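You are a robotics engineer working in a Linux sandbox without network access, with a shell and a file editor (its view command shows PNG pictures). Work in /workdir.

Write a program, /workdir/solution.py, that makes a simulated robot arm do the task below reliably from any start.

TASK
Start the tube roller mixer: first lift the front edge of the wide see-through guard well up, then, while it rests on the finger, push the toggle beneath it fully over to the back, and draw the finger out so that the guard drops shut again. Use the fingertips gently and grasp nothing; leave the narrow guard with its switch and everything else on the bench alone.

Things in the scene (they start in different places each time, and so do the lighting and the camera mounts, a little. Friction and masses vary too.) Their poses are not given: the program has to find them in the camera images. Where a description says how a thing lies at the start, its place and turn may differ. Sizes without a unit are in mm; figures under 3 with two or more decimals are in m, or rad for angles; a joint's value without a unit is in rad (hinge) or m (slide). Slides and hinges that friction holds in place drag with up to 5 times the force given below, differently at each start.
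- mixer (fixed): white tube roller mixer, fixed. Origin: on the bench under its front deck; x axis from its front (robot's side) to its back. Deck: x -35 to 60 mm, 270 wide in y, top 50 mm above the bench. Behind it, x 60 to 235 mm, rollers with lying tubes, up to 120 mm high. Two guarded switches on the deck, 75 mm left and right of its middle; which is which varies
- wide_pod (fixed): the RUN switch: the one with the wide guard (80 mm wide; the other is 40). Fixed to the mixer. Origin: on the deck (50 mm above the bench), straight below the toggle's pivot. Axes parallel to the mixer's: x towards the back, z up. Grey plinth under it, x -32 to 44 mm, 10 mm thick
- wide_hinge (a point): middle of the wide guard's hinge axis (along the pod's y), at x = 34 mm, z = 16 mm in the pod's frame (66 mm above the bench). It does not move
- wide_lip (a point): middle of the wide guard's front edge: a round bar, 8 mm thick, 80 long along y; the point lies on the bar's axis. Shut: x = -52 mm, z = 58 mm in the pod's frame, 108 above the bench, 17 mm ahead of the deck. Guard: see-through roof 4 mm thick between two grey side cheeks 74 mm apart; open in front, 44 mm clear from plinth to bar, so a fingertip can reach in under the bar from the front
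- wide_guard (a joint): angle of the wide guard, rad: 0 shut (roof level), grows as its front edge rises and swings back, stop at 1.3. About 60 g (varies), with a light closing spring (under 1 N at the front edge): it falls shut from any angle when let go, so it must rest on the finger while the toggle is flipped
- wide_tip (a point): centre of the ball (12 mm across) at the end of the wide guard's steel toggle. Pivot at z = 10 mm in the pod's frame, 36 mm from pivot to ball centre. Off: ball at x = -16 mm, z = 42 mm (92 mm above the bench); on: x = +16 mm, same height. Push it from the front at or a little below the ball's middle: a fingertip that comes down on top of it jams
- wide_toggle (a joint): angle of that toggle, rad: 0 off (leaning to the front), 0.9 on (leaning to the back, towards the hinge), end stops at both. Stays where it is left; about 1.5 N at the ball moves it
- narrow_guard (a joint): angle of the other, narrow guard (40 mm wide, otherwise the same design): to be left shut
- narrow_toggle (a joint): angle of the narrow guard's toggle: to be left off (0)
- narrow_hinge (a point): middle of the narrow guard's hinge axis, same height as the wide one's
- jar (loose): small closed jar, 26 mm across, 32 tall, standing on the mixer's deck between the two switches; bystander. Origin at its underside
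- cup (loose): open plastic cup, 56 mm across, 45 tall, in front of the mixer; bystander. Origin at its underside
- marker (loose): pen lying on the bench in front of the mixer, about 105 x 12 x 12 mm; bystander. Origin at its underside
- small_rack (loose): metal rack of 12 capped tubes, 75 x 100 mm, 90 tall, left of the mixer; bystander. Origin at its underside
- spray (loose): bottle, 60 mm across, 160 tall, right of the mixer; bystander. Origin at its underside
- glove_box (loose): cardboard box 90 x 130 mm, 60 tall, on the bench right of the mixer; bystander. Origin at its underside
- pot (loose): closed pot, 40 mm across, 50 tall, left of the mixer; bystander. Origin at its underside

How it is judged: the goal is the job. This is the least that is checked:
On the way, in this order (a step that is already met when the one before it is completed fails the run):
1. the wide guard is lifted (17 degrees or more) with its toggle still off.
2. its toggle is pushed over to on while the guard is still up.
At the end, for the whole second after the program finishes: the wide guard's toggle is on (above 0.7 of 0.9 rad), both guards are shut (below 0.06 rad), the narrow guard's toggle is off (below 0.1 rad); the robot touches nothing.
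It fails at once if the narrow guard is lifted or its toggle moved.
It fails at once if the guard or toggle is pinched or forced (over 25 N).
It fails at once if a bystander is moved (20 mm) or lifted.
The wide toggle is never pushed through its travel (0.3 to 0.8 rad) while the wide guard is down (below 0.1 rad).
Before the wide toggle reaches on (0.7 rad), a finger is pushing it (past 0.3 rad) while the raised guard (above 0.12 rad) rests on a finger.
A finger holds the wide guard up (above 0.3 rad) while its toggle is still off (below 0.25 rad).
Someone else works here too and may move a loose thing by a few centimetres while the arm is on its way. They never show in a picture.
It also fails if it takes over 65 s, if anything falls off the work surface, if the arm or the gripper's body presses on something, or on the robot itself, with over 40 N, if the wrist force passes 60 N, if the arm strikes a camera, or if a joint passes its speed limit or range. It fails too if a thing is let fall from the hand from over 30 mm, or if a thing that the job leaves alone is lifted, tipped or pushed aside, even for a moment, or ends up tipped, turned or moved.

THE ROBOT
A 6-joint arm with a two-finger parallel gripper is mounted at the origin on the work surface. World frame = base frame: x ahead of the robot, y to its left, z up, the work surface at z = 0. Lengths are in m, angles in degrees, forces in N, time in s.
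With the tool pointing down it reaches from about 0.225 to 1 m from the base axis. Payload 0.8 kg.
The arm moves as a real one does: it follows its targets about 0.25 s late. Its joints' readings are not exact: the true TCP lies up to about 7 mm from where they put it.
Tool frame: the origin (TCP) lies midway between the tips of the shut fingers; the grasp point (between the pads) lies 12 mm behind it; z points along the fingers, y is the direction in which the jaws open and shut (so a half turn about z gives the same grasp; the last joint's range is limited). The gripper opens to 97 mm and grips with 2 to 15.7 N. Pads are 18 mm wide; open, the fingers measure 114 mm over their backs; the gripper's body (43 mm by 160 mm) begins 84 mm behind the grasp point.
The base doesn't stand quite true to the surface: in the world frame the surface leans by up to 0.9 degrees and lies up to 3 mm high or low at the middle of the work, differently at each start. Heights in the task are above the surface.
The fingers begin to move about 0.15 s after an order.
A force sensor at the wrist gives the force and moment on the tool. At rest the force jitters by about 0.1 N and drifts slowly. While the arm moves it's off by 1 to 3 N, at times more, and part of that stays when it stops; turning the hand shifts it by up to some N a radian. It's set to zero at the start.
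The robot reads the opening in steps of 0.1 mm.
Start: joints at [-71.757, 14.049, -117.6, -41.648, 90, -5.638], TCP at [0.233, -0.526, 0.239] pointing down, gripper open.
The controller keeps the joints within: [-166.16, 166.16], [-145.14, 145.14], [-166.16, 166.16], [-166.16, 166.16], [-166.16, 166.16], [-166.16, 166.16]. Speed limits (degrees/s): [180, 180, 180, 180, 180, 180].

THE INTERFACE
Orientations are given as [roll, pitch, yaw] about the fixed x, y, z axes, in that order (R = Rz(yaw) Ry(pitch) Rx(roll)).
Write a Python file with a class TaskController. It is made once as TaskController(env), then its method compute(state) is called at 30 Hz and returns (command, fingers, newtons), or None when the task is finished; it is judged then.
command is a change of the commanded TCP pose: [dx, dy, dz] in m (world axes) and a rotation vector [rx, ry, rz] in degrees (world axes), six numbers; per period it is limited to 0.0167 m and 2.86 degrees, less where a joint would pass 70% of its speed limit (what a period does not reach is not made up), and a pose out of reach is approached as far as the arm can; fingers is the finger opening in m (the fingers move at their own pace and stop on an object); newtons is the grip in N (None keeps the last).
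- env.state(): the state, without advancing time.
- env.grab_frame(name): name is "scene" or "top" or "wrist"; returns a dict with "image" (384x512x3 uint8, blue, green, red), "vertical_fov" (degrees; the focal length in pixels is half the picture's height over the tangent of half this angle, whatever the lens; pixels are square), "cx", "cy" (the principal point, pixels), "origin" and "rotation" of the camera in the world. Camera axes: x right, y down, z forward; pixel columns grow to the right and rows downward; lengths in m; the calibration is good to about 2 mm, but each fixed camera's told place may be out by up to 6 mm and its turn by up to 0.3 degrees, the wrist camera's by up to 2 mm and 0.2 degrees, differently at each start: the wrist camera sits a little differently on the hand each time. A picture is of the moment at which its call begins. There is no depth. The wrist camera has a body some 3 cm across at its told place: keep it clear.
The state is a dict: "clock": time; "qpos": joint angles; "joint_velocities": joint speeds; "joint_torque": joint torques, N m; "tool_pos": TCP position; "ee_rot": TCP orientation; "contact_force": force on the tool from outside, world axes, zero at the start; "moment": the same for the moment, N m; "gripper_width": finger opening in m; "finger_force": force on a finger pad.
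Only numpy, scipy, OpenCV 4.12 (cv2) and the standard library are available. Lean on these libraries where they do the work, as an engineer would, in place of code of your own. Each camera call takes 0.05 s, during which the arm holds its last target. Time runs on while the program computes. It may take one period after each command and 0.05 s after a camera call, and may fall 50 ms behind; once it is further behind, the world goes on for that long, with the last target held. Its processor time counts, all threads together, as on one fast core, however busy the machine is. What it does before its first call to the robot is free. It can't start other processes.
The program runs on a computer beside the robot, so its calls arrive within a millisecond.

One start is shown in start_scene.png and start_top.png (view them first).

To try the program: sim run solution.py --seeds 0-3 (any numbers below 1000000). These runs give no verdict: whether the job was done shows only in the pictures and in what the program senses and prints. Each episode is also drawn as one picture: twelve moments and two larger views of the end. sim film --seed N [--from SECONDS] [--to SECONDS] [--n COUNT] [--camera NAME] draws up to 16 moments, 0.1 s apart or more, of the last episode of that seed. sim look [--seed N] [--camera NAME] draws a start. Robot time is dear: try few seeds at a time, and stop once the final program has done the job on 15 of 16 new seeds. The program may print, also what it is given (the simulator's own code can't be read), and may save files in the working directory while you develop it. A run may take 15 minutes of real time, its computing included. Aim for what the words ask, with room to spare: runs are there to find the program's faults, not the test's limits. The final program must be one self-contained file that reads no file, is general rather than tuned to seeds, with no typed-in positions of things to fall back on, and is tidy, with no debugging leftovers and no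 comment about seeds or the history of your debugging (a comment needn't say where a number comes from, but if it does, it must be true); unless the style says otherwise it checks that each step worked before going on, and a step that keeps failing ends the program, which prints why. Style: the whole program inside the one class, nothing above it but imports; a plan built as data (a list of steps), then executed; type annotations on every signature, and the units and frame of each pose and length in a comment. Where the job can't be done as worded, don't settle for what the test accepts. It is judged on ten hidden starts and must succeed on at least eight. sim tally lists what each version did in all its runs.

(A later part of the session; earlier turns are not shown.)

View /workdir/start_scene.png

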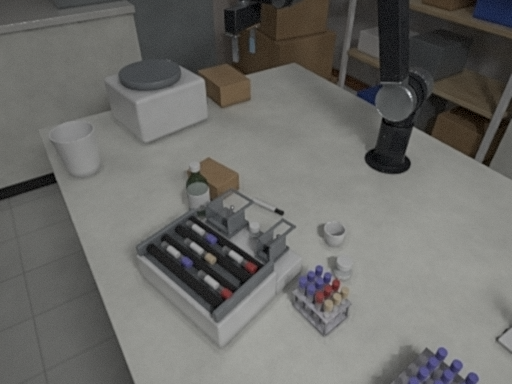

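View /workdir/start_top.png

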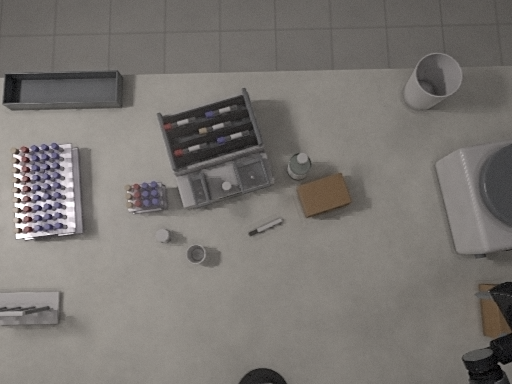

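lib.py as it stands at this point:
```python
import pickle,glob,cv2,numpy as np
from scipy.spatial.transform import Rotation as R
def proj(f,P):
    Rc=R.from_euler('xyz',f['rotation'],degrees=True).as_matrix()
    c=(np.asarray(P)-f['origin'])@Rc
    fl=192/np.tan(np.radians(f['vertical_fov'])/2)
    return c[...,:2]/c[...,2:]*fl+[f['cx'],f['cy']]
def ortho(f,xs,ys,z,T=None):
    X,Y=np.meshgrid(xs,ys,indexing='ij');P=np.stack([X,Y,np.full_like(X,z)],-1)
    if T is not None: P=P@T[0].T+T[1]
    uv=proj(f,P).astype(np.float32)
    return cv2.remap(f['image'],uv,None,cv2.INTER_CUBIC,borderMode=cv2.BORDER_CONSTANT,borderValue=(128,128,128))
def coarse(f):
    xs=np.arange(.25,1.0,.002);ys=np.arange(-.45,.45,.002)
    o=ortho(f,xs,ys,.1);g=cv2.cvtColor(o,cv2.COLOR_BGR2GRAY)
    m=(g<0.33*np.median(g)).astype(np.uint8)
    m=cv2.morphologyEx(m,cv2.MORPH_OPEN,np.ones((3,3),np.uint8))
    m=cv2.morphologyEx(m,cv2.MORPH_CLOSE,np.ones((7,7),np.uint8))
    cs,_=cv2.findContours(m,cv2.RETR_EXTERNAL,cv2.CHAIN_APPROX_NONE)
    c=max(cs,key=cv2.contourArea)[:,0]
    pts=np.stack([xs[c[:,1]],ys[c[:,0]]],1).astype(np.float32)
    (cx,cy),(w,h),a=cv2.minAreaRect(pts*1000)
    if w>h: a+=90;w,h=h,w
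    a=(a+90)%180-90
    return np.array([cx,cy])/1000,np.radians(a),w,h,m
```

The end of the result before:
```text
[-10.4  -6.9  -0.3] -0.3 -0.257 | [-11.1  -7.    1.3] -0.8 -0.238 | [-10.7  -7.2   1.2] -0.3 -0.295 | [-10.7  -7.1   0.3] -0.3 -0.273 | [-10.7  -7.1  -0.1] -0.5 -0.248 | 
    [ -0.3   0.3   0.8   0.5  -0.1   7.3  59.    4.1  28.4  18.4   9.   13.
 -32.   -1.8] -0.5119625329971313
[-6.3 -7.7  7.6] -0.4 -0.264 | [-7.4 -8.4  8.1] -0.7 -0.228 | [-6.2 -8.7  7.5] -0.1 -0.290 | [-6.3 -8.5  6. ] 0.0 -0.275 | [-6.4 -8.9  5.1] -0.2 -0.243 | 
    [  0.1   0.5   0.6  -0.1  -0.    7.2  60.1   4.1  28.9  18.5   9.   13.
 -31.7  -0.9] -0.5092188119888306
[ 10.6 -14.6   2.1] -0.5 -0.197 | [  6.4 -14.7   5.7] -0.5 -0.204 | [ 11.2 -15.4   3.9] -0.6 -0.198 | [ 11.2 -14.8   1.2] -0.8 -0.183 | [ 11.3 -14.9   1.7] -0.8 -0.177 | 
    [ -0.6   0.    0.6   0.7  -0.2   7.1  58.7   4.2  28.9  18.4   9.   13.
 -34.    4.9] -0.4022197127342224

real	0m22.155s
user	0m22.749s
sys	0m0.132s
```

```bash
cd /workdir; cat > solution.py <<'E'
from collections.abc import Callable, Iterator
from typing import Any

import cv2
import numpy as np
from scipy.optimize import differential_evolution
from scipy.spatial.transform import Rotation


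class TaskController:
    """Lifts the mixer's wide guard on the shut fingers, pushes its toggle over and withdraws.

    Lengths are in m, angles in rad, forces in N and times in s.
    World frame: the robot's base. Mixer frame: on top of the deck, midway between the toggles'
    pivots, x to the back, z up. Pod frame: the mixer frame shifted along y to the wide switch.
    A placement is [x, y, z, yaw] of the mixer frame in the world frame.
    A stance is [x, y, z, dip]: the TCP in the pod frame and the fingers' angle below the
    horizontal. The fingers point to the mixer's back with the wrist camera on their upper side.
    A motion is a generator that yields one command per control period.
    """

    PERIOD = 1 / 30                         # s
    GRIP = 5.0                              # N, holds the empty fingers shut
    TRIES = 3                               # failures that end the program
    LAST_RETRY = 38.0                       # s, a later retry would run out of time

    # Mixer
    DECK_HEIGHT = 0.050                     # m above the bench
    BED_HEIGHT = 0.100                      # m above the bench, the black roller bed
    BED_SIZE = (0.148, 0.235)               # m along the mixer's x and y
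    BED_X = 0.145                           # m, the bed's middle in the mixer frame
    POD_Y = 0.075                           # m, either switch from the mixer's middle
    WIDE, NARROW = 0.080, 0.040             # m, guard widths

    # Switch; points are [x, y, z] in m in the pod frame
    HINGE = np.array([0.034, 0.0, 0.016])
    LIP = np.array([-0.052, 0.0, 0.058])    # guard shut
    PIVOT = np.array([0.0, 0.0, 0.010])
    BAR_RADIUS = 0.004                      # m
    BALL_RADIUS = 0.006                     # m
    LEVER = 0.036                           # m, pivot to ball centre
    THROW = 0.9                             # rad, off to on, symmetric about the vertical

    # Fingers
    FINGER_HALF = 0.009                     # m, tool axis to the face that bears on bar and ball
    ENTRY_DIP = np.radians(65)              # rad, reaching under the bar
    PUSH_DIP = np.radians(85)               # rad, steep so that the guard stays high
    BAR_OVERLAP = 0.022                     # m of finger beyond the bar while lifting
    BALL_OVERLAP = 0.009                    # m of finger beyond the ball's middle as the push begins
    LIFT = 0.7                              # rad, guard angle aimed for

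    # Stances [m, m, m, rad] in the pod frame
    OVERVIEW = np.array([-0.090, 0.0, 0.160, np.radians(75)])   # used with the pod at mid-deck
    CLOSE_VIEW = np.array([-0.082, 0.0, 0.100, np.radians(80)])
    ENTRY = np.array([-0.072, 0.0, 0.033, ENTRY_DIP])

    # Force limits, N, as changes from the reading at the start of a motion
    BUMP = 8.0
    PUSH_LIMIT = 16.0
    STOP_RISE = 4.0                         # above the toggle's drag: the end stop

    def __init__(self, env: Any) -> None:
        self.env = env
        self.state: dict = {}
        self.target_pos = np.zeros(3)       # m, commanded TCP, world frame
        self.target_rot = Rotation.identity()   # commanded tool orientation, world frame
        self.sag = np.zeros(3)              # m, world frame: commanded minus measured TCP at rest
        self.placement = np.zeros(4)
        self.pod_y = 0.0                    # m, the wide switch in the mixer frame
        self.engaged = False                # the fingers may be under the guard
        self.views: list[dict] = []
        self.motion = self.execute(self.build_plan())

    def compute(self, state: dict) -> tuple[np.ndarray, float, float] | None:
        if not self.state:
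            self.target_pos = np.array(state["tool_pos"])
            self.target_rot = self.rotation(state["ee_rot"])
        self.state = state
        command = next(self.motion, None)
        return None if command is None else (command, 0.0, self.GRIP)

    # ------------------------------------------------------------------ plan

    def build_plan(self) -> list[tuple[str, Callable, str]]:
        """Steps as (name, action, name of the step to resume from if it fails)."""
        return [
            ("find mixer", self.find_mixer, "find mixer"),
            ("find wide switch", self.find_wide_switch, "find mixer"),
            ("measure switch", self.measure_switch, "find wide switch"),
            ("lift guard", self.lift_guard, "measure switch"),
            ("reach toggle", self.reach_toggle, "measure switch"),
            ("push toggle", self.push_toggle, "measure switch"),
            ("withdraw", self.withdraw, "withdraw"),
            ("check result", self.check_result, "check result"),
        ]

    def execute(self, plan: list[tuple[str, Callable, str]]) -> Iterator[np.ndarray]:
        """Runs the steps in turn. A step checks its own outcome and raises RuntimeError."""
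        names = [name for name, _, _ in plan]
        index = failures = 0
        while index < len(plan):
            name, action, resume = plan[index]
            try:
                yield from action()
                index += 1
            except RuntimeError as error:
                failures += 1
                print(f"step '{name}' failed: {error}")
                if self.engaged:
                    yield from self.withdraw()
                if failures >= self.TRIES or self.state["clock"] > self.LAST_RETRY:
                    print(f"giving up at step '{name}': {error}")
                    return
                index = names.index(resume)
        print("done: toggle on, guard shut")

    @staticmethod
    def require(condition: bool, reason: str) -> None:
        if not condition:
            raise RuntimeError(reason)

    # ----------------------------------------------------------------- steps

    def find_mixer(self) -> Iterator[np.ndarray]:
        """Rough placement from the black roller bed in the top camera."""
        yield from self.hold(0.1)
        frame = self.env.grab_frame("top")
        cell = 0.002                        # m; the grid spans the arm's reach, world frame
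        grid = np.mgrid[0.2:1.1:cell, -0.6:0.6:cell].transpose(1, 2, 0)
        points = np.dstack([grid, np.full(grid.shape[:2], self.BED_HEIGHT)])
        grey = cv2.cvtColor(frame["image"], cv2.COLOR_BGR2GRAY)
        flat = cv2.remap(grey, self.project(frame, points), None, cv2.INTER_LINEAR, borderValue=255)
        dark = (flat < 0.33 * np.percentile(grey, 60)).astype(np.uint8)
        dark = cv2.morphologyEx(dark, cv2.MORPH_OPEN, np.ones((3, 3), np.uint8))
        dark = cv2.morphologyEx(dark, cv2.MORPH_CLOSE, np.ones((7, 7), np.uint8))
        candidates = []
        for contour in cv2.findContours(dark, cv2.RETR_EXTERNAL, cv2.CHAIN_APPROX_SIMPLE)[0]:
            outline = grid[contour[:, 0, 1], contour[:, 0, 0]].astype(np.float32)
            middle, size, degrees = cv2.minAreaRect(outline)
            misfit = np.abs(np.sort(size) - self.BED_SIZE).max()
            candidates.append((misfit, middle, np.radians(degrees + 90 * (size[0] > size[1]))))
        self.require(bool(candidates) and min(candidates)[0] < 0.035, "no roller bed in sight")
        _, middle, yaw = min(candidates)
        back = np.array([np.cos(yaw), np.sin(yaw)])
        back *= np.sign(back @ middle)      # the mixer's front faces the robot
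        self.placement = np.r_[middle - self.BED_X * back, self.DECK_HEIGHT,
                               np.arctan2(back[1], back[0])]

    def find_wide_switch(self) -> Iterator[np.ndarray]:
        """Looks at both guards from above and keeps the layout that matches better."""
        self.pod_y = 0.0
        pos, rot = self.world_pose(self.OVERVIEW)
        lifted = np.r_[self.target_pos[:2], pos[2] + 0.09]
        yield from self.travel(lifted, self.target_rot)
        yield from self.travel(pos + [0, 0, 0.06], rot)
        yield from self.travel(pos, rot)
        self.views = [(yield from self.look())]
        fits = []
        for y in (self.POD_Y, -self.POD_Y):
            edges = np.r_[self.switch_edges(y, self.WIDE), self.switch_edges(-y, self.NARROW)]
            fits.append((*self.fit_placement(edges, [0.030, 0.030, 0.018, 0.07]), y))
        worse, better = sorted(fits, key=lambda fit: fit[0])
        print("layout", better, worse)
        self.require(better[0] > 1.1 * worse[0], "cannot tell the wide guard from the narrow one")
        _, self.placement, self.pod_y = better

    def measure_switch(self) -> Iterator[np.ndarray]:
        """Triangulates the wide switch from the overview and close views from either side."""
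        del self.views[1:]
        for y in np.sign(self.pod_y) * np.array([-0.035, 0.035, 0.0]):
            yield from self.travel(*self.world_pose(self.CLOSE_VIEW + [0, y, 0, 0]))
            self.views.append((yield from self.look()))
        edges = self.switch_edges(self.pod_y, self.WIDE)
        score, placement = self.fit_placement(edges, [0.007, 0.007, 0.009, 0.025])
        print("measure", score, np.round((placement - self.placement) * 1000, 1))
        self.placement = placement
        angle = self.guard_angle(self.views[-1], self.pod_y, self.WIDE)
        self.require(score > 0.12 and angle < 0.06, "the shut wide guard is not seen clearly")

    def lift_guard(self) -> Iterator[np.ndarray]:
        """Reaches under the bar and carries it along its arc while the hand steepens."""
        self.engaged = True
        yield from self.follow([self.ENTRY], 0.06)
        yield from self.settle()
        angles = np.linspace(0.0, self.LIFT, 15)
        dips = np.linspace(self.ENTRY_DIP, self.PUSH_DIP, 15)
        arc = [self.touching(self.swing(self.LIP, angle), self.BAR_RADIUS, self.BAR_OVERLAP, dip)
               for angle, dip in zip(angles, dips)]
        yield from self.follow(arc, 0.03)
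        yield from self.require_guard_above(0.55)

    def reach_toggle(self) -> Iterator[np.ndarray]:
        """Slides the fingertips down in front of the ball, the bar still resting on the fingers."""
        ready = self.pushing(0.0) - [0.006, 0, 0, 0]
        yield from self.follow([ready + [0, 0, 0.028, 0], ready], 0.03)
        yield from self.settle()
        yield from self.require_guard_above(0.33)

    def push_toggle(self) -> Iterator[np.ndarray]:
        """Rolls the ball over along its arc, then creeps on until the end stop is felt."""
        rest = self.backward_force()
        loads = []
        arc = [self.pushing(angle) for angle in np.linspace(0.0, self.THROW - 0.12, 12)]
        for command in self.follow(arc, 0.012, self.PUSH_LIMIT):
            loads.append(self.backward_force() - rest)
            yield command
        drag = np.median(loads[len(loads) // 2:])
        stop_load = min(drag + self.STOP_RISE, self.PUSH_LIMIT)
        beyond = [self.pushing(angle) for angle in self.THROW + np.linspace(-0.06, 0.24, 6)]
        for command in self.follow(beyond, 0.003, np.inf, eased=False):
            if self.backward_force() - rest > stop_load:
                break
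            yield command
        else:
            raise RuntimeError("the toggle's end stop was not felt")
        short = self.pushing(self.THROW)[0] - self.stance(self.state["tool_pos"])[0]
        print("push", drag, short, self.backward_force() - rest)
        self.require(short < 0.004, f"the toggle stuck {short * 1000:.0f} mm short of on")

    def withdraw(self) -> Iterator[np.ndarray]:
        """Draws the fingers out level, so that the bar slides down them until the guard is shut."""
        out = self.stance(self.target_pos - self.sag)
        out[0] = self.CLOSE_VIEW[0]
        back = self.stance(self.target_pos - self.sag) - [0.004, 0, 0, 0]
        yield from self.follow([back], 0.03, np.inf, eased=False)
        yield from self.follow([out], 0.03, np.inf)
        yield from self.travel(*self.world_pose(self.CLOSE_VIEW))
        self.engaged = False

    def check_result(self) -> Iterator[np.ndarray]:
        view = yield from self.look()
        angle = self.guard_angle(view, self.pod_y, self.WIDE)
        self.require(angle < 0.06, f"the guard stays open by {angle:.2f} rad")

    def require_guard_above(self, least: float) -> Iterator[np.ndarray]:
        """Checks in the wrist camera that the wide guard stands above `least` (rad)."""
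        angle = self.guard_angle((yield from self.look()), self.pod_y, self.WIDE)
        self.require(angle > least, f"the guard is up by only {angle:.2f} rad")

    # -------------------------------------------------------------- geometry

    @staticmethod
    def rotation(degrees: np.ndarray) -> Rotation:
        """From [roll, pitch, yaw] in degrees about the world axes."""
        return Rotation.from_euler("xyz", degrees, degrees=True)

    def swing(self, points: np.ndarray, angle: float) -> np.ndarray:
        """Where points of the shut guard (m, pod frame) are at a guard angle (rad)."""
        return self.HINGE + (points - self.HINGE) @ Rotation.from_euler("y", angle).as_matrix().T

    def touching(self, centre: np.ndarray, radius: float, overlap: float, dip: float) -> np.ndarray:
        """Stance with the fingers' upper face on a round part and the tips `overlap` beyond it.

        `centre` (pod frame), `radius` and `overlap` are in m, `dip` in rad.
        """
        along = np.array([np.cos(dip), 0.0, -np.sin(dip)])
        normal = np.array([np.sin(dip), 0.0, np.cos(dip)])
        return np.r_[centre - (radius + self.FINGER_HALF) * normal + overlap * along, dip]

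    def pushing(self, angle: float) -> np.ndarray:
        """Stance at a toggle angle (rad); the overlap shrinks so that the ball rolls unrubbed."""
        lean = angle - self.THROW / 2
        ball = self.PIVOT + self.LEVER * np.array([np.sin(lean), 0.0, np.cos(lean)])
        overlap = self.BALL_OVERLAP - self.BALL_RADIUS * angle
        return self.touching(ball, self.BALL_RADIUS, overlap, self.PUSH_DIP)

    def world_pose(self, stance: np.ndarray) -> tuple[np.ndarray, Rotation]:
        """TCP position (m) and tool orientation in the world frame for a stance."""
        yaw = self.placement[3]
        offset = Rotation.from_euler("z", yaw).apply(stance[:3] + [0, self.pod_y, 0])
        rot = Rotation.from_euler("xyz", [np.pi, stance[3] - np.pi / 2, yaw])
        return self.placement[:3] + offset, rot

    def stance(self, pos: np.ndarray) -> np.ndarray:
        """Stance for a TCP position (m, world frame) at the commanded orientation."""
        to_mixer = Rotation.from_euler("z", -self.placement[3])
        along = (to_mixer * self.target_rot).apply([0, 0, 1])
        return np.r_[to_mixer.apply(pos - self.placement[:3]) - [0, self.pod_y, 0],
                     np.arctan2(-along[2], along[0])]

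    def backward_force(self) -> float:
        """Force (N) with which the tool pushes towards the mixer's back."""
        yaw = self.placement[3]
        return -float(np.dot(self.state["contact_force"][:2], [np.cos(yaw), np.sin(yaw)]))

    # ---------------------------------------------------------------- motion

    def command_to(self, pos: np.ndarray, rot: Rotation) -> np.ndarray:
        """Command that moves the target to a TCP position (m) and orientation, world frame."""
        turn = (rot * self.target_rot.inv()).as_rotvec(degrees=True)
        shift = pos - self.target_pos
        self.target_pos, self.target_rot = pos, rot
        return np.r_[shift, turn]

    def hold(self, seconds: float) -> Iterator[np.ndarray]:
        for _ in range(round(seconds / self.PERIOD)):
            yield np.zeros(6)

    def progress(self, seconds: float, eased: bool = True) -> np.ndarray:
        """Share of a move covered after each period; easing peaks at 1.5 times the mean speed."""
        u = np.linspace(0, 1, int(seconds / self.PERIOD) + 2)[1:]
        return u * u * (3 - 2 * u) if eased else u

    def travel(self, pos: np.ndarray, rot: Rotation) -> Iterator[np.ndarray]:
        """Straight move through free space to a TCP position (m) and orientation, world frame."""
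        start_pos, start_rot = self.target_pos, self.target_rot
        shift, turn = pos + self.sag - start_pos, (rot * start_rot.inv()).as_rotvec()
        seconds = max(np.linalg.norm(shift) / 0.22, np.linalg.norm(turn) / 0.6, 0.6)
        for u in self.progress(seconds):
            yield self.command_to(start_pos + u * shift, Rotation.from_rotvec(u * turn) * start_rot)

    def follow(self, stances: list[np.ndarray], speed: float, limit: float = BUMP,
               eased: bool = True) -> Iterator[np.ndarray]:
        """Moves through stances at a mean `speed` (m/s); fails on a force change over `limit` (N)."""
        path = np.array([self.stance(self.target_pos - self.sag), *stances])
        run = np.r_[0, np.cumsum(np.linalg.norm(np.diff(path[:, :3], axis=0), axis=1))]
        rest = np.array(self.state["contact_force"])
        for u in self.progress(run[-1] / speed, eased):
            load = np.linalg.norm(self.state["contact_force"] - rest)
            self.require(load < limit, f"the fingers met {load:.0f} N")
            pos, rot = self.world_pose(np.array([np.interp(u * run[-1], run, c) for c in path.T]))
            yield self.command_to(pos + self.sag, rot)

    def settle(self) -> Iterator[np.ndarray]:
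        """Lets the arm come to rest and takes out its steady following error."""
        yield from self.hold(0.6)
        wanted = self.target_pos - self.sag
        self.sag = self.target_pos - self.state["tool_pos"]
        self.require(np.linalg.norm(self.sag) < 0.008, "the arm did not reach its target")
        yield self.command_to(wanted + self.sag, self.target_rot)

    # ---------------------------------------------------------------- vision

    def look(self) -> Iterator[np.ndarray]:
        """Waits for the arm to stop and returns a wrist frame with its brightness and tint gradients."""
        yield from self.hold(0.6)
        frame = dict(self.env.grab_frame("wrist"))
        image = frame["image"].astype(np.float32)
        grey, tint = image.mean(axis=2), 2 * (image[..., 0] - image[..., 2])
        level = cv2.GaussianBlur(grey, (0, 0), 8) + 10
        channels = cv2.GaussianBlur(np.dstack([grey / level, tint / level]), (0, 0), 0.8)
        frame["gradient"] = np.dstack([cv2.Sobel(channels, cv2.CV_32F, 1, 0, scale=1 / 8),
                                       cv2.Sobel(channels, cv2.CV_32F, 0, 1, scale=1 / 8)])
        return frame

    def project(self, frame: dict, points: np.ndarray) -> np.ndarray:
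        """Pixel [column, row] of points (m, world frame)."""
        local = (points - frame["origin"]) @ self.rotation(frame["rotation"]).as_matrix()
        focal = frame["image"].shape[0] / 2 / np.tan(np.radians(frame["vertical_fov"]) / 2)
        pixels = focal * local[..., :2] / local[..., 2:] + [frame["cx"], frame["cy"]]
        return pixels.astype(np.float32)

    def switch_edges(self, y: float, width: float, angle: float = 0.0) -> np.ndarray:
        """Edges of a switch at `y` (m, mixer frame) with a guard of `width` (m) at `angle` (rad).

        Each row holds a segment's two ends (m, mixer frame) and 1 if the picture must be brighter
        in front of it, as at the bar's outline, whose shading would otherwise pass for an edge.
        """
        half = width / 2
        rows = []
        for rail_y in (-half, 0.007 - half, half - 0.007, half):    # both sides of the roof's rails
            ends = self.swing(np.array([[x, rail_y, 0.060] for x in (-0.046, -0.031, 0, 0.030)]), angle)
            rows += [np.r_[a, b, 0] for a, b in zip(ends, ends[1:])]
        bar_x, _, bar_z = self.swing(self.LIP, angle)
        for x, z, inset, pieces, bright_front in (
                (bar_x - self.BAR_RADIUS, bar_z, 0.002, 4, 1),      # front of the bar
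                (bar_x + self.BAR_RADIUS, bar_z, 0.009, 4, 0),      # back of the bar
                (-0.032, 0.0, 0.010, 2, 0),                         # foot of the plinth
                (0.0287, 0.0185, 0.012, 2, 0)):                     # front of the hinge block
            ys = np.linspace(inset - half, half - inset, pieces + 1)
            rows += [[x, a, z, x, b, z, bright_front] for a, b in zip(ys, ys[1:])]
        return np.array(rows) + [0, y, 0, 0, y, 0, 0]

    def edge_score(self, placements: np.ndarray, edges: np.ndarray, view: dict) -> np.ndarray:
        """For each placement (one per row), how strongly a view shows the model's edges."""
        turns = Rotation.from_euler("z", placements[:, 3:]).inv().as_matrix()
        ends = self.project(view, edges[:, :6].reshape(-1, 3) @ turns + placements[:, None, :3])
        first, along = ends[:, ::2, None], ends[:, 1::2, None] - ends[:, ::2, None]
        samples = first + np.linspace(0, 1, 12, dtype=np.float32)[:, None] * along
        gradient = cv2.remap(view["gradient"], samples.reshape(len(ends), -1, 2), None, cv2.INTER_LINEAR)
        gradient = gradient.reshape(len(ends), -1, 12, 4).mean(axis=2)
        along = along[:, :, 0] / np.linalg.norm(along, axis=3)
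        across = gradient[..., :2] * along[..., 1:] - gradient[..., 2:] * along[..., :1]
        strength = np.linalg.norm(across, axis=2) * (across[..., 0] * edges[:, 6] >= 0)
        return np.sqrt(strength).mean(axis=1)

    def fit_placement(self, edges: np.ndarray, spread: list[float]) -> tuple[float, np.ndarray]:
        """Score and placement that best match all views, within `spread` [m, m, m, rad] of the last."""
        def cost(columns: np.ndarray) -> np.ndarray:
            return -np.mean([self.edge_score(columns.T, edges, view) for view in self.views], axis=0)

        bounds = np.c_[self.placement - spread, self.placement + spread]
        best = differential_evolution(cost, bounds, strategy="rand1bin", popsize=40, maxiter=90,
                                      tol=1e-3, mutation=(0.3, 0.7), recombination=0.9,
                                      vectorized=True, updating="deferred", polish=False, rng=0)
        return -best.fun, best.x

    def guard_angle(self, view: dict, y: float, width: float) -> float:
        """Angle (rad) that best matches a view, for the guard of `width` (m) at `y` (m, mixer frame)."""
        angles = np.arange(0.0, 1.3, 0.01)
        scores = [self.edge_score(self.placement[None], self.switch_edges(y, width, angle), view)[0]
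                  for angle in angles]
        print("angle", angles[np.argmax(scores)], round(max(scores), 3), round(np.median(scores), 3))
        return float(angles[np.argmax(scores)])
E
cat > shim.py <<'E'

import pickle, time
Base = TaskController
class Env:
    def __init__(s, env, out): s.env=env; s.out=out
    def state(s): return s.env.state()
    def grab_frame(s, n):
        f=s.env.grab_frame(n); s.out.append((n,dict(f))); return f
class TaskController(Base):
    def __init__(self, env):
        self.frames=[]; self.log=[]; self.step=''
        super().__init__(Env(env,self.frames))
    def build_plan(self):
        def wrap(n,a):
            def g():
                self.step=n
                yield from a()
            return g
        return [(n,wrap(n,a),r) for n,a,r in super().build_plan()]
    def compute(self, s):
        c=super().compute(s)
        self.log.append((self.step,s,self.target_pos-self.sag))
        if c is None:
            fn=f'data/run_{self.placement[0]:.3f}_{self.placement[1]:.3f}.pkl'
            pickle.dump(dict(frames=self.frames,log=self.log,placement=self.placement,pod_y=self.pod_y),open(fn,'wb')); print(fn)
        return c
E
cat solution.py shim.py > dev.py; sim run dev.py --seeds 0-1
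```

```text
seed 0: ran (35.7 s, 1.65 s of it while the program computed)
  peaks (forces smoothed over 0.04 s; joint_speed as a share of its limit): {'wrist_N': 8.0, 'joint_speed': 0.28}
  printed:
    layout (np.float64(0.2668296992778778), array([ 0.62429126,  0.03448701,  0.05610361, -0.37572359]), -0.075) (np.float64(0.20296259224414825), array([ 0.61704028,  0.01646571,  0.05604804, -0.37743076]), 0.075)
    measure 0.28030604124069214 [-0.  -0.7 -1.3 -2. ]
    angle 0.0 0.279 0.102
    step 'lift guard' failed: the fingers met 8 N
    measure 0.27742087841033936 [-0.1  0.   0.2  0.8]
    angle 0.0 0.275 0.1
    step 'lift guard' failed: the fingers met 8 N
    measure 0.27748584747314453 [ 0.  -0.  -0.3 -0.6]
    angle 0.0 0.275 0.1
    step 'lift guard' failed: the fingers met 8 N
    giving up at step 'lift guard': the fingers met 8 N
    data/run_0.624_0.034.pkl
seed 1: ran (27.89 s, 0.92 s of it while the program computed)
  peaks (forces smoothed over 0.04 s; joint_speed as a share of its limit): {'wrist_N': 14.98, 'joint_speed': 0.26}
  printed:
    layout (np.float64(0.203593909740448), array([ 0.65570392,  0.06028673,  0.05251358, -0.21647694]), -0.075) (np.float64(0.1603267341852188), array([ 0.66041086,  0.07951422,  0.05221707, -0.21006003]), 0.075)
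    measure 0.19198113679885864 [ 1.1 -0.5 -0.3 -4.9]
    angle 0.0 0.195 0.084
    angle 0.6900000000000001 0.204 0.084
    angle 0.4 0.215 0.086
    push 5.229309492703784 0.002924546776098086 9.22980997003798
    angle 0.0 0.195 0.086
    done: toggle on, guard shut
    data/run_0.657_0.060.pkl
seed 0 drawn, picture: /workdir/pics/film_14_0.png
seed 1 drawn, picture: /workdir/pics/film_14_1.png
2 run
```

```bash
cd /workdir; cat > tr.py <<'E'
import sys
from lib import *
d=pickle.load(open(sys.argv[1],'rb'));P=d['placement'];Rm=R.from_euler('z',-P[3]);steps=sys.argv[2].split(',');k=int(sys.argv[3])
for i,(n,s,t) in enumerate(d['log']):
    if any(n.startswith(x) for x in steps) and i%k==0 and s['clock']<float(sys.argv[4]):
        f=lambda p:np.round((Rm.apply(p-P[:3])-[0,d['pod_y'],0])*1e3,1)
        print(f"{s['clock']:.2f} {n[:6]} cmd {f(t)} meas {f(s['tool_pos'])} F {np.round(Rm.apply(s['contact_force']),1)} M {np.round(Rm.apply(s['moment']),2)}")
E
python tr.py data/run_0.624_0.034.pkl lift 3 17.5; python tr.py data/run_0.657_0.060.pkl lift,reach,push,with 4 60
```

View /workdir/pics/film_14_1.png

```text
9.99 lift g cmd [-82.    0.6 100.8] meas [-81.8   0.2 102.1] F [-0.9 -0.6 -0.1] M [-0.02  0.11  0.01]
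10.09 lift g cmd [-81.5   0.5  97.6] meas [-81.8   0.2 102.1] F [-0.9 -0.7  0.1] M [-0.02  0.12  0.  ]
10.19 lift g cmd [-80.7   0.5  92.3] meas [-81.3   0.2 101.7] F [-1.1 -0.   0.1] M [-0.02  0.12 -0.  ]
10.29 lift g cmd [-79.7   0.4  85.4] meas [-78.    1.1 101.8] F [-0.5 -0.7  0.3] M [-0.01  0.1   0.  ]
10.39 lift g cmd [-78.5   0.4  77.4] meas [-76.2   1.4  98.6] F [-0.8 -0.2 -0.5] M [-0.01  0.12  0.01]
10.49 lift g cmd [-77.2   0.3  68.7] meas [-75.3   1.4  92.8] F [-0.5 -1.  -0.1] M [-0.02  0.13  0.  ]
10.59 lift g cmd [-75.9   0.2  60. ] meas [-74.2   1.4  85.6] F [-0.7 -0.3  0.2] M [-0.    0.15  0.  ]
10.69 lift g cmd [-74.7   0.2  51.7] meas [-73.    1.3  77.5] F [-0.1 -0.5  0.7] M [-0.01  0.16  0.01]
10.79 lift g cmd [-73.6   0.1  44.3] meas [-71.7   1.3  68.8] F [-1.4 -1.8 -0. ] M [-0.02  0.18  0.  ]
10.89 lift g cmd [-72.8   0.1  38.4] meas [-70.6   1.2  60.2] F [-0.2 -0.8 -0.2] M [-0.02  0.19 -0.  ]
10.99 lift g cmd [-72.2   0.   34.5] meas [-69.7   1.1  52.1] F [-1.  -0.5 -0.6] M [-0.02  0.2   0.01]
11.09 lift g cmd [-72.    0.   33.1] meas [-69.1   1.   45.2] F [-0.5 -0.9 -0.5] M [-0.03  0.21 -0.  ]
11.19 lift g cmd [-72.    0.   33.1] meas [-68.7   0.9  39.8] F [-1.4 -0.3 -0.7] M [-0.02  0.23  0.01]
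11.29 lift g cmd [-72.    0.   33.1] meas [-68.7   0.8  36.5] F [-0.9 -0.8 -0.6] M [-0.01  0.22  0.  ]
11.39 lift g cmd [-72.    0.   33.1] meas [-69.5   0.4  35.2] F [-0.8 -0.6 -0.3] M [-0.02  0.23 -0.  ]
11.49 lift g cmd [-72.    0.   33.1] meas [-70.3   0.1  34.8] F [-0.9 -0.5 -0.6] M [-0.02  0.24 -0.  ]
11.59 lift g cmd [-72.    0.   33.1] meas [-70.8  -0.   34.6] F [-0.8 -0.3 -0.1] M [-0.01  0.23  0.  ]
11.69 lift g cmd [-72.    0.   33.1] meas [-71.1  -0.2  34.4] F [-0.9 -0.6 -0.2] M [-0.02  0.22  0.  ]
11.79 lift g cmd [-71.8   0.   33.1] meas [-71.3  -0.2  34.2] F [-0.5 -0.4 -0.8] M [-0.02  0.23  0.  ]
11.89 lift g cmd [-71.1   0.   33.1] meas [-71.6  -0.2  33.9] F [-0.1 -0.6 -0.6] M [-0.01  0.22 -0.  ]
11.99 lift g cmd [-69.8   0.   33. ] meas [-71.9  -0.2  33.1] F [-0.6 -0.3 -0.3] M [-0.02  0.23 -0.  ]
12.09 lift g cmd [-67.9   0.   33. ] meas [-72.1  -0.2  32.6] F [-0.4 -0.3 -0.3] M [-0.01  0.23  0.  ]
12.19 lift g cmd [-65.6   0.   32.9] meas [-72.2  -0.2  32.4] F [-0.6 -0.5 -0.5] M [-0.02  0.23  0.  ]
12.29 lift g cmd [-62.8   0.   32.9] meas [-72.3  -0.3  31.9] F [-1.2 -0.5 -0.6] M [-0.03  0.25 -0.  ]
12.39 lift g cmd [-59.7   0.   32.8] meas [-70.5   0.3  31.7] F [-1.1 -0.4 -0.6] M [-0.02  0.24  0.  ]
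12.49 lift g cmd [-56.2   0.   32.7] meas [-67.2   1.3  32. ] F [-1.1  0.2 -0.2] M [-0.    0.23  0.01]
12.59 lift g cmd [-53.8   0.   34.6] meas [-63.6   1.6  32.1] F [-1.2 -0.2 -0.5] M [-0.01  0.23  0.  ]
12.69 lift g cmd [-52.3   0.   38.3] meas [-60.1   1.1  31.9] F [-0.9 -0.7 -0.3] M [-0.02  0.22  0.  ]
12.79 lift g cmd [-50.6   0.   42.2] meas [-58.2   0.2  29.2] F [-1.1 -0.2 -0.9] M [-0.02  0.24  0.  ]
12.89 lift g cmd [-48.7   0.   46. ] meas [-56.3  -0.2  30.2] F [-1.  -0.8 -0.6] M [-0.02  0.22  0.01]
12.99 lift g cmd [-46.5   0.   49.9] meas [-54.3  -0.2  33.4] F [-1.6 -1.  -0.1] M [-0.04  0.36 -0.01]
13.09 lift g cmd [-44.2   0.   53.7] meas [-53.   -0.3  36.8] F [-4.  -0.4  0.6] M [-0.05  0.63 -0.02]
13.19 lift g cmd [-41.6   0.   57.3] meas [-51.6  -0.3  40.3] F [-6.3 -0.8  2.3] M [-0.12  0.89 -0.05]
13.29 lift g cmd [-42.3   0.   58.5] meas [-49.9  -0.3  43.9] F [-8.5 -1.3  3.6] M [-0.19  1.14 -0.09]
13.39 lift g cmd [-44.7   0.   58.5] meas [-46.7  -0.2  48.2] F [-2.9 -0.7  1.2] M [-0.08  0.51 -0.04]
13.49 lift g cmd [-45.4   0.   58.5] meas [-44.9  -0.1  51.5] F [-1.3 -0.5 -0.7] M [-0.02  0.2   0.  ]
13.59 lift g cmd [-47.2   0.   58.5] meas [-45.2  -0.1  53.7] F [-0.8 -0.5 -0.9] M [-0.02  0.19 -0.01]
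13.69 lift g cmd [-50.    0.   58.5] meas [-45.4  -0.1  55.6] F [-1.  -0.2 -0.5] M [-0.02  0.2  -0.01]
13.79 lift g cmd [-53.5   0.   58.5] meas [-45.1   0.1  57.6] F [-1.2 -1.  -0.5] M [-0.02  0.21 -0.  ]
13.89 lift g cmd [-57.5   0.   58.5] meas [-45.6  -0.   58.9] F [-0.7 -0.3 -0.5] M [0.   0.18 0.01]
13.99 lift g cmd [-61.9   0.   58.5] meas [-49.4  -1.1  58.5] F [-1.2 -0.5  0.3] M [0.   0.19 0.  ]
14.09 lift g cmd [-66.3   0.   58.5] meas [-53.7  -2.1  58.2] F [-1.3 -0.5 -0.2] M [-0.02  0.19  0.01]
14.19 lift g cmd [-70.5   0.   58.5] meas [-58.4  -1.8  58.1] F [-0.9 -0.7 -0.4] M [-0.02  0.18  0.01]
14.29 lift g cmd [-74.4   0.   58.5] meas [-63.1  -1.1  58. ] F [-0.8 -0.1 -0.2] M [-0.02  0.16 -0.01]
14.39 lift g cmd [-77.7   0.   58.5] meas [-67.6  -0.6  58.1] F [-0.6 -0.6 -0.2] M [-0.02  0.15  0.  ]
14.49 lift g cmd [-80.2   0.   58.5] meas [-71.8  -0.3  58.1] F [-0.8 -0.2 -0.2] M [-0.01  0.16  0.  ]
14.59 lift g cmd [-81.7   0.   58.5] meas [-75.5  -0.1  58. ] F [-0.8 -0.2 -0.5] M [-0.02  0.16 -0.  ]
14.69 lift g cmd [-82.    0.   58.8] meas [-78.5  -0.   58. ] F [-0.8 -0.4 -0.3] M [-0.02  0.16 -0.  ]
14.79 lift g cmd [-82.    0.   63.3] meas [-80.5  -0.   58. ] F [-0.8 -0.6 -0.1] M [-0.01  0.16  0.01]
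14.89 lift g cmd [-82.    0.   71.3] meas [-81.3   0.   58.9] F [-0.8 -0.7 -0. ] M [-0.01  0.15  0.  ]
14.99 lift g cmd [-82.    0.   80.9] meas [-83.6  -0.7  60.3] F [-0.8 -0.5 -0.5] M [-0.01  0.14  0.  ]
15.09 lift g cmd [-82.    0.   90.3] meas [-87.1  -0.8  64.1] F [-1.7 -0.3 -0.4] M [-0.02  0.17 -0.  ]
15.19 lift g cmd [-82.    0.   97.3] meas [-87.8   0.2  71.6] F [-0.5  0.1 -0. ] M [-0.01  0.14  0.  ]
15.29 lift g cmd [-82.    0.  100.1] meas [-87.7   1.5  80.4] F [-1.2  0.2 -0.5] M [0.   0.12 0.01]
10.11 lift g cmd [-82.5  -0.2  98.9] meas [-82.5  -0.6 101.1] F [-0.3  0.8  0.6] M [0.   0.08 0.01]
10.24 lift g cmd [-81.7  -0.1  93.3] meas [-82.6  -0.6 100.6] F [0.1 0.8 0.4] M [-0.    0.09  0.01]
10.38 lift g cmd [-80.2  -0.1  84.5] meas [-78.8  -0.2 100.7] F [0.5 1.  0.5] M [-0.    0.06  0.01]
10.51 lift g cmd [-78.5  -0.1  73.8] meas [-76.6   0.1  96. ] F [0.8 0.5 0.2] M [-0.    0.09  0.02]
10.64 lift g cmd [-76.7  -0.1  62.3] meas [-75.1   0.1  87.4] F [0.2 0.4 0.1] M [0.   0.1  0.02]
10.78 lift g cmd [-74.9  -0.   51.3] meas [-73.4   0.1  77. ] F [-0.6  1.4  0.3] M [-0.    0.12  0.01]
10.91 lift g cmd [-73.4  -0.   41.9] meas [-71.7   0.2  65.6] F [0.1 1.3 0.8] M [0.   0.15 0.01]
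11.04 lift g cmd [-72.4  -0.   35.4] meas [-70.3   0.2  54.6] F [-0.6  0.2  0.9] M [-0.01  0.17  0.02]
11.18 lift g cmd [-72.  -0.  33.] meas [-69.2   0.2  45.2] F [-0.4  0.7  0.5] M [-0.01  0.18  0.02]
11.31 lift g cmd [-72.  -0.  33.] meas [-68.7   0.1  38.5] F [-0.5  1.4  0.4] M [-0.    0.19  0.01]
11.44 lift g cmd [-72.  -0.  33.] meas [-69.3  -0.   35.6] F [-0.   0.4  0.2] M [-0.01  0.19  0.01]
11.57 lift g cmd [-72.  -0.  33.] meas [-70.4  -0.2  34.8] F [-0.1  0.8  0.3] M [-0.    0.19  0.02]
11.71 lift g cmd [-72.  -0.  33.] meas [-71.   -0.3  34.5] F [-0.   0.8  0.3] M [-0.    0.19  0.02]
11.84 lift g cmd [-72.  -0.  33.] meas [-71.3  -0.4  34.2] F [-0.1  0.5  0.6] M [0.   0.19 0.  ]
11.97 lift g cmd [-71.1  -0.   33. ] meas [-71.7  -0.3  33.8] F [-0.1  0.5  0.4] M [0.   0.19 0.02]
12.11 lift g cmd [-69.2  -0.   32.9] meas [-72.   -0.2  32.8] F [-0.1  0.6  0.2] M [-0.    0.18  0.01]
12.24 lift g cmd [-66.4  -0.   32.9] meas [-72.2  -0.2  32.2] F [-0.1  0.8  0.7] M [-0.01  0.2   0.01]
12.38 lift g cmd [-62.9   0.   32.8] meas [-72.3  -0.2  31.5] F [-0.3  0.6  0.2] M [0.   0.22 0.  ]
12.51 lift g cmd [-58.6   0.   32.7] meas [-68.9   0.3  31.5] F [-0.5  1.   1.1] M [-0.    0.18  0.  ]
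12.64 lift g cmd [-54.2   0.   33.3] meas [-64.3   1.   32. ] F [-0.3  0.9  0.6] M [-0.    0.2   0.01]
12.78 lift g cmd [-52.3   0.   38.2] meas [-59.9   1.7  31.9] F [-0.3  0.7  0.9] M [-0.01  0.18  0.03]
12.91 lift g cmd [-50.   -0.   43.3] meas [-57.8   1.5  28.9] F [ 0.1  0.9 -0.1] M [-0.   0.2  0. ]
13.04 lift g cmd [-47.3   0.   48.5] meas [-55.2   1.1  31.8] F [-0.4  1.   0.7] M [-0.01  0.18  0.01]
13.18 lift g cmd [-44.2   0.   53.6] meas [-53.4   1.2  36.2] F [-3.8  1.3  1.9] M [-0.02  0.62 -0.  ]
13.31 lift g cmd [-40.7   0.   58.4] meas [-51.1   1.2  41.1] F [-3.7  1.2  1.9] M [-0.03  0.66 -0.01]
13.44 lift g cmd [-37.1  -0.   62.9] meas [-47.3   1.3  46.4] F [-3.2  0.2  1.3] M [-0.01  0.48  0.01]
13.57 lift g cmd [-33.3   0.   67. ] meas [-43.5   1.3  51.3] F [-2.2  0.7  1.5] M [0.01 0.4  0.01]
13.71 lift g cmd [-29.5   0.   70.5] meas [-39.8   1.3  55.9] F [-1.8  0.8  0.8] M [0.01 0.32 0.02]
13.84 lift g cmd [-25.9   0.   73.5] meas [-35.9   1.4  60. ] F [-1.2  0.9  0.4] M [0.02 0.28 0.01]
13.97 lift g cmd [-22.6   0.   76. ] meas [-32.1   1.4  63.6] F [-0.9  1.   1.2] M [0.02 0.25 0.01]
14.11 lift g cmd [-19.8   0.   78. ] meas [-28.5   1.4  66.8] F [-0.8  0.8  1.1] M [0.02 0.21 0.02]
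14.24 lift g cmd [-17.6   0.   79.3] meas [-25.2   1.4  69.3] F [-1.   1.1  1.4] M [0.04 0.19 0.02]
14.38 lift g cmd [-16.2  -0.   80.2] meas [-22.4   1.4  71.5] F [-0.7  1.2  0.6] M [0.05 0.14 0.01]
14.51 lift g cmd [-15.8   0.   80.5] meas [-19.6   0.8  74.9] F [-0.2  1.5 -0.6] M [0.02 0.1  0.02]
14.64 lift g cmd [-15.8   0.   80.5] meas [-17.5   0.3  77.9] F [-0.2  1.2  0.1] M [0.02 0.09 0.02]
14.78 lift g cmd [-15.8   0.   80.5] meas [-16.7  -0.   79.2] F [ 0.1  1.  -0.4] M [0.02 0.08 0.02]
14.91 lift g cmd [-15.8   0.   80.5] meas [-16.5  -0.1  79.6] F [-0.2  0.9 -0.1] M [0.01 0.09 0.02]
15.04 lift g cmd [-15.8   0.   80.5] meas [-16.3  -0.1  79.8] F [ 0.   1.  -0.1] M [0.01 0.08 0.02]
15.22 reach  cmd [-15.9   0.   80.3] meas [-16.3  -0.1  79.9] F [-0.1  0.9 -0.2] M [0.01 0.09 0.01]
15.36 reach  cmd [-17.    0.   79.2] meas [-16.2  -0.1  79.9] F [-0.1  0.9 -0.3] M [0.   0.09 0.01]
15.49 reach  cmd [-19.    0.   77.2] meas [-16.2  -0.1  79.9] F [-0.   0.8 -0.3] M [0.01 0.08 0.02]
15.62 reach  cmd [-21.8   0.   74.4] meas [-15.6  -0.   80.5] F [-0.2  0.7 -0.5] M [-0.01  0.09  0.02]
15.76 reach  cmd [-25.1   0.   71. ] meas [-16.1  -0.1  80.4] F [-0.2  1.5 -0.2] M [0.05 0.09 0.03]
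15.89 reach  cmd [-28.9   0.   67.1] meas [-20.1  -0.5  77.8] F [-0.2  1.1 -0.1] M [0.06 0.1  0.02]
16.02 reach  cmd [-33.   0.  63.] meas [-24.   -1.   74.2] F [-0.5  1.   0.8] M [0.02 0.12 0.02]
16.16 reach  cmd [-35.8   0.   58.2] meas [-28.5  -1.6  68.4] F [-0.7  1.4  0.6] M [0.02 0.14 0.02]
16.29 reach  cmd [-35.8   0.   52.3] meas [-32.6  -2.1  63.1] F [-0.6  1.3  1. ] M [0.03 0.16 0.02]
16.43 reach  cmd [-35.8   0.   46.8] meas [-34.8  -1.5  57.7] F [-0.7  0.5  1. ] M [-0.03  0.2   0.01]
16.56 reach  cmd [-35.8   0.   41.8] meas [-35.8  -0.7  52. ] F [-1.1  0.6  0.5] M [-0.02  0.22  0.01]
16.69 reach  cmd [-35.8   0.   37.6] meas [-36.2  -0.3  46.5] F [-0.9  0.6  1.5] M [-0.01  0.23  0.01]
16.82 reach  cmd [-35.8   0.   34.5] meas [-36.3  -0.   41.6] F [-1.4  0.9  1. ] M [-0.    0.24  0.01]
16.96 reach  cmd [-35.8   0.   32.6] meas [-36.3   0.1  37.6] F [-1.1  0.7  1.7] M [-0.01  0.24  0.01]
17.09 reach  cmd [-35.8   0.   32.1] meas [-36.3   0.   34.5] F [-1.4  0.7  1.2] M [0.01 0.23 0.02]
17.23 reach  cmd [-35.8   0.   32.1] meas [-36.4   0.1  32.7] F [-1.6  1.   1.1] M [0.   0.24 0.02]
17.36 reach  cmd [-35.8   0.   32.1] meas [-36.3   0.1  32.1] F [-1.3  0.8  1.5] M [0.   0.24 0.02]
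17.49 reach  cmd [-35.8   0.   32.1] meas [-36.3   0.1  31.9] F [-1.4  0.8  1.7] M [0.01 0.25 0.03]
17.62 reach  cmd [-35.8   0.   32.1] meas [-36.3   0.1  31.8] F [-2.1  0.9  2. ] M [-0.    0.29  0.03]
17.76 reach  cmd [-35.8   0.   32.1] meas [-36.3   0.1  31.8] F [-2.1  0.9  2.2] M [0.01 0.31 0.02]
17.89 reach  cmd [-35.8   0.   32.1] meas [-36.3   0.1  31.7] F [-2.3  0.8  2.5] M [0.01 0.33 0.02]
18.02 reach  cmd [-35.8   0.   32.1] meas [-36.3   0.1  31.7] F [-2.1  0.9  2.3] M [0.01 0.33 0.03]
18.16 reach  cmd [-35.8   0.   32.1] meas [-36.3   0.1  31.8] F [-2.2  0.7  2.2] M [0.01 0.33 0.03]
18.29 reach  cmd [-35.8   0.   32.1] meas [-36.3   0.   31.8] F [-2.2  0.8  2.2] M [0.01 0.33 0.03]
18.48 push t cmd [-35.6  -0.   32.1] meas [-36.3   0.   31.7] F [-2.2  1.   2.5] M [0.04 0.33 0.03]
18.61 push t cmd [-35.    0.   32.1] meas [-36.5   0.   31.6] F [-1.3  1.3  1.3] M [0.05 0.23 0.03]
18.74 push t cmd [-34.    0.   32.1] meas [-36.6   0.   31.5] F [-1.7  1.3  1.7] M [0.05 0.26 0.03]
18.88 push t cmd [-32.7   0.   32.1] meas [-36.9  -0.1  31.1] F [-1.4  1.1  1.5] M [0.06 0.21 0.03]
19.01 push t cmd [-31.1   0.   32.1] meas [-35.6  -0.   30.9] F [-1.6  0.4  1.6] M [-0.03  0.25  0.02]
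19.14 push t cmd [-29.4   0.   32.4] meas [-33.4   0.3  31.4] F [-1.2  0.3  1.2] M [-0.03  0.21  0.02]
19.27 push t cmd [-27.7   0.   33.5] meas [-31.5   0.5  31.7] F [-0.8  0.6  1. ] M [-0.02  0.19  0.02]
19.41 push t cmd [-25.8   0.   34.5] meas [-29.7   0.7  32.4] F [-0.8  0.5  0.9] M [-0.03  0.16  0.01]
19.54 push t cmd [-23.7  -0.   35.5] meas [-28.    0.9  33.2] F [-0.8 -0.   0.7] M [-0.04  0.16  0.01]
19.68 push t cmd [-21.5   0.   36.4] meas [-26.8   1.   33.5] F [-3.5  0.2  1. ] M [-0.1   0.57 -0.01]
19.81 push t cmd [-19.3   0.   37.2] meas [-26.4   0.9  33.5] F [-8.   1.   2.6] M [ 0.09  1.45 -0.  ]
19.94 push t cmd [-17.    0.   37.9] meas [-25.1   0.9  34. ] F [-9.7  1.   4.4] M [ 0.03  1.67 -0.01]
20.07 push t cmd [-14.7   0.   38.3] meas [-22.5   0.9  35.3] F [-8.9  0.9  3.3] M [ 0.05  1.51 -0.  ]
20.21 push t cmd [-12.5   0.   38.7] meas [-20.1   0.9  36.3] F [-8.3  1.5  3.1] M [ 0.07  1.44 -0.  ]
20.34 push t cmd [-10.4   0.   38.9] meas [-17.4   0.9  37. ] F [-7.9  1.4  3.6] M [0.07 1.4  0.  ]
20.48 push t cmd [-8.5  0.  38.9] meas [-15.    1.   37.5] F [-7.6  1.3  3.5] M [0.07 1.35 0.  ]
20.61 push t cmd [-6.8  0.  38.8] meas [-12.7   1.   37.9] F [-7.5  0.9  3.8] M [0.08 1.31 0.  ]
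20.74 push t cmd [-5.3  0.  38.8] meas [-10.6   1.   38.1] F [-7.3  1.3  4. ] M [ 0.08  1.26 -0.  ]
20.88 push t cmd [-4.2  0.  38.6] meas [-8.8  1.1 38.2] F [-7.2  0.9  3.7] M [ 0.09  1.24 -0.  ]
21.01 push t cmd [-3.4  0.  38.5] meas [-7.2  1.  38.2] F [-6.9  1.6  4. ] M [0.08 1.21 0.01]
21.14 push t cmd [-3.   0.  38.5] meas [-6.   1.1 38.1] F [-6.7  1.3  3.8] M [0.09 1.19 0.  ]
21.27 push t cmd [-2.7  0.  38.4] meas [-5.1  1.  38.1] F [-6.6  1.7  4. ] M [0.1  1.18 0.01]
21.41 push t cmd [-2.3  0.  38.3] meas [-4.7  1.1 38. ] F [-6.6  1.5  3.8] M [0.1  1.17 0.01]
21.54 push t cmd [-1.9  0.  38.2] meas [-4.2  1.1 38. ] F [-6.6  1.5  4. ] M [0.1  1.17 0.  ]
21.68 push t cmd [-1.5 -0.  38.2] meas [-3.9  1.1 37.9] F [-6.6  1.5  4. ] M [0.09 1.16 0.01]
21.81 push t cmd [-1.1 -0.  38.1] meas [-3.4  1.1 37.9] F [-6.5  1.3  4.4] M [0.1  1.17 0.  ]
21.94 push t cmd [-0.7  0.  38. ] meas [-3.1  1.1 37.8] F [-7.2  1.2  4.6] M [0.09 1.22 0.01]
22.07 push t cmd [-0.4 -0.  37.9] meas [-2.7  1.1 37.8] F [-7.8  1.3  5.2] M [0.07 1.3  0.01]
22.21 push t cmd [ 0.   0.  37.8] meas [-2.5  1.1 37.7] F [-8.9  1.2  6.2] M [0.04 1.42 0.01]
22.34 push t cmd [ 0.4 -0.  37.7] meas [-2.2  1.1 37.7] F [-9.8  1.1  6.9] M [0.04 1.5  0.  ]
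22.48 push t cmd [ 0.8  0.  37.6] meas [-2.   1.1 37.6] F [-10.9   1.1   7.8] M [0.02 1.63 0.  ]
22.61 withdr cmd [-2.3  0.  37.6] meas [-1.7  1.1 37.6] F [-11.8   0.7   8.4] M [-0.01  1.74  0.01]
22.74 withdr cmd [-3.4  0.  37.6] meas [-1.7  1.1 37.6] F [-12.    0.5   8.6] M [-0.01  1.74  0.  ]
22.88 withdr cmd [-4.9  0.  37.6] meas [-1.8  1.1 37.6] F [-12.    0.8   8.8] M [-0.01  1.74  0.  ]
23.01 withdr cmd [-7.3  0.  37.6] meas [-1.8  1.1 37.6] F [-10.6   0.9   7.3] M [0.01 1.56 0.  ]
23.14 withdr cmd [-10.6   0.   37.6] meas [-2.2  1.1 37.5] F [-5.2  1.9  4.3] M [0.12 0.74 0.02]
23.27 withdr cmd [-14.6   0.   37.6] meas [-4.   0.7 36.5] F [-0.2  1.1  0.7] M [0.02 0.06 0.01]
23.41 withdr cmd [-19.3   0.   37.6] meas [-9.6  0.1 34.7] F [-0.1  0.9  0.1] M [0.01 0.07 0.01]
23.54 withdr cmd [-24.5   0.   37.6] meas [-14.3  -0.5  35.9] F [-0.   1.1 -0.1] M [0.   0.06 0.01]
23.68 withdr cmd [-30.    0.   37.6] meas [-19.   -1.1  36.9] F [-0.   0.6  0.2] M [0.   0.07 0.01]
23.81 withdr cmd [-35.8   0.   37.6] meas [-24.2  -1.6  37.3] F [0.3 0.4 0.1] M [-0.    0.07  0.02]
23.94 withdr cmd [-41.8   0.   37.6] meas [-29.6  -2.3  37.4] F [ 0.6  1.1 -0. ] M [0.   0.05 0.02]
24.07 withdr cmd [-47.8   0.   37.6] meas [-35.4  -2.3  37.4] F [-0.1  0.8  0. ] M [-0.    0.06  0.  ]
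24.21 withdr cmd [-53.7   0.   37.6] meas [-41.5  -1.3  37.4] F [0.  0.6 0.3] M [0.01 0.07 0.01]
24.34 withdr cmd [-59.3   0.   37.6] meas [-47.6  -0.6  37.4] F [0.6 0.1 0.1] M [0.   0.06 0.02]
24.48 withdr cmd [-64.6   0.   37.6] meas [-53.5  -0.2  37.4] F [ 0.4  0.7 -0.2] M [-0.    0.07  0.02]
24.61 withdr cmd [-69.4   0.   37.6] meas [-59.1  -0.1  37.4] F [0.4 1.  0.1] M [-0.01  0.06  0.03]
24.74 withdr cmd [-73.6   0.   37.6] meas [-64.3  -0.   37.5] F [ 0.7  1.2 -0.1] M [0.   0.04 0.01]
24.88 withdr cmd [-77.1   0.   37.6] meas [-69.1  -0.   37.5] F [0.2 0.8 0.2] M [0.   0.04 0.01]
25.01 withdr cmd [-79.7   0.   37.6] meas [-73.3  -0.   37.5] F [0.8 0.7 0.1] M [0.02 0.03 0.02]
25.14 withdr cmd [-81.4   0.   37.6] meas [-76.7  -0.   37.5] F [0.6 0.9 0.5] M [0.01 0.04 0.01]
25.27 withdr cmd [-82.    0.   37.6] meas [-79.4  -0.   37.4] F [0.4 0.9 0.4] M [0.01 0.04 0.02]
25.41 withdr cmd [-82.    0.   44.7] meas [-81.    0.   37.4] F [ 0.3  0.8 -0. ] M [0.01 0.04 0.01]
25.54 withdr cmd [-82.    0.   61.4] meas [-81.9   0.   39. ] F [ 0.3  0.6 -0.7] M [-0.    0.04  0.02]
25.68 withdr cmd [-82.    0.   80.8] meas [-81.7   0.   47.9] F [ 0.6  0.5 -0.6] M [0.   0.04 0.01]
25.81 withdr cmd [-82.   -0.   95.8] meas [-81.5  -0.   63.4] F [-0.3  1.2 -0.1] M [-0.    0.05  0.02]
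```

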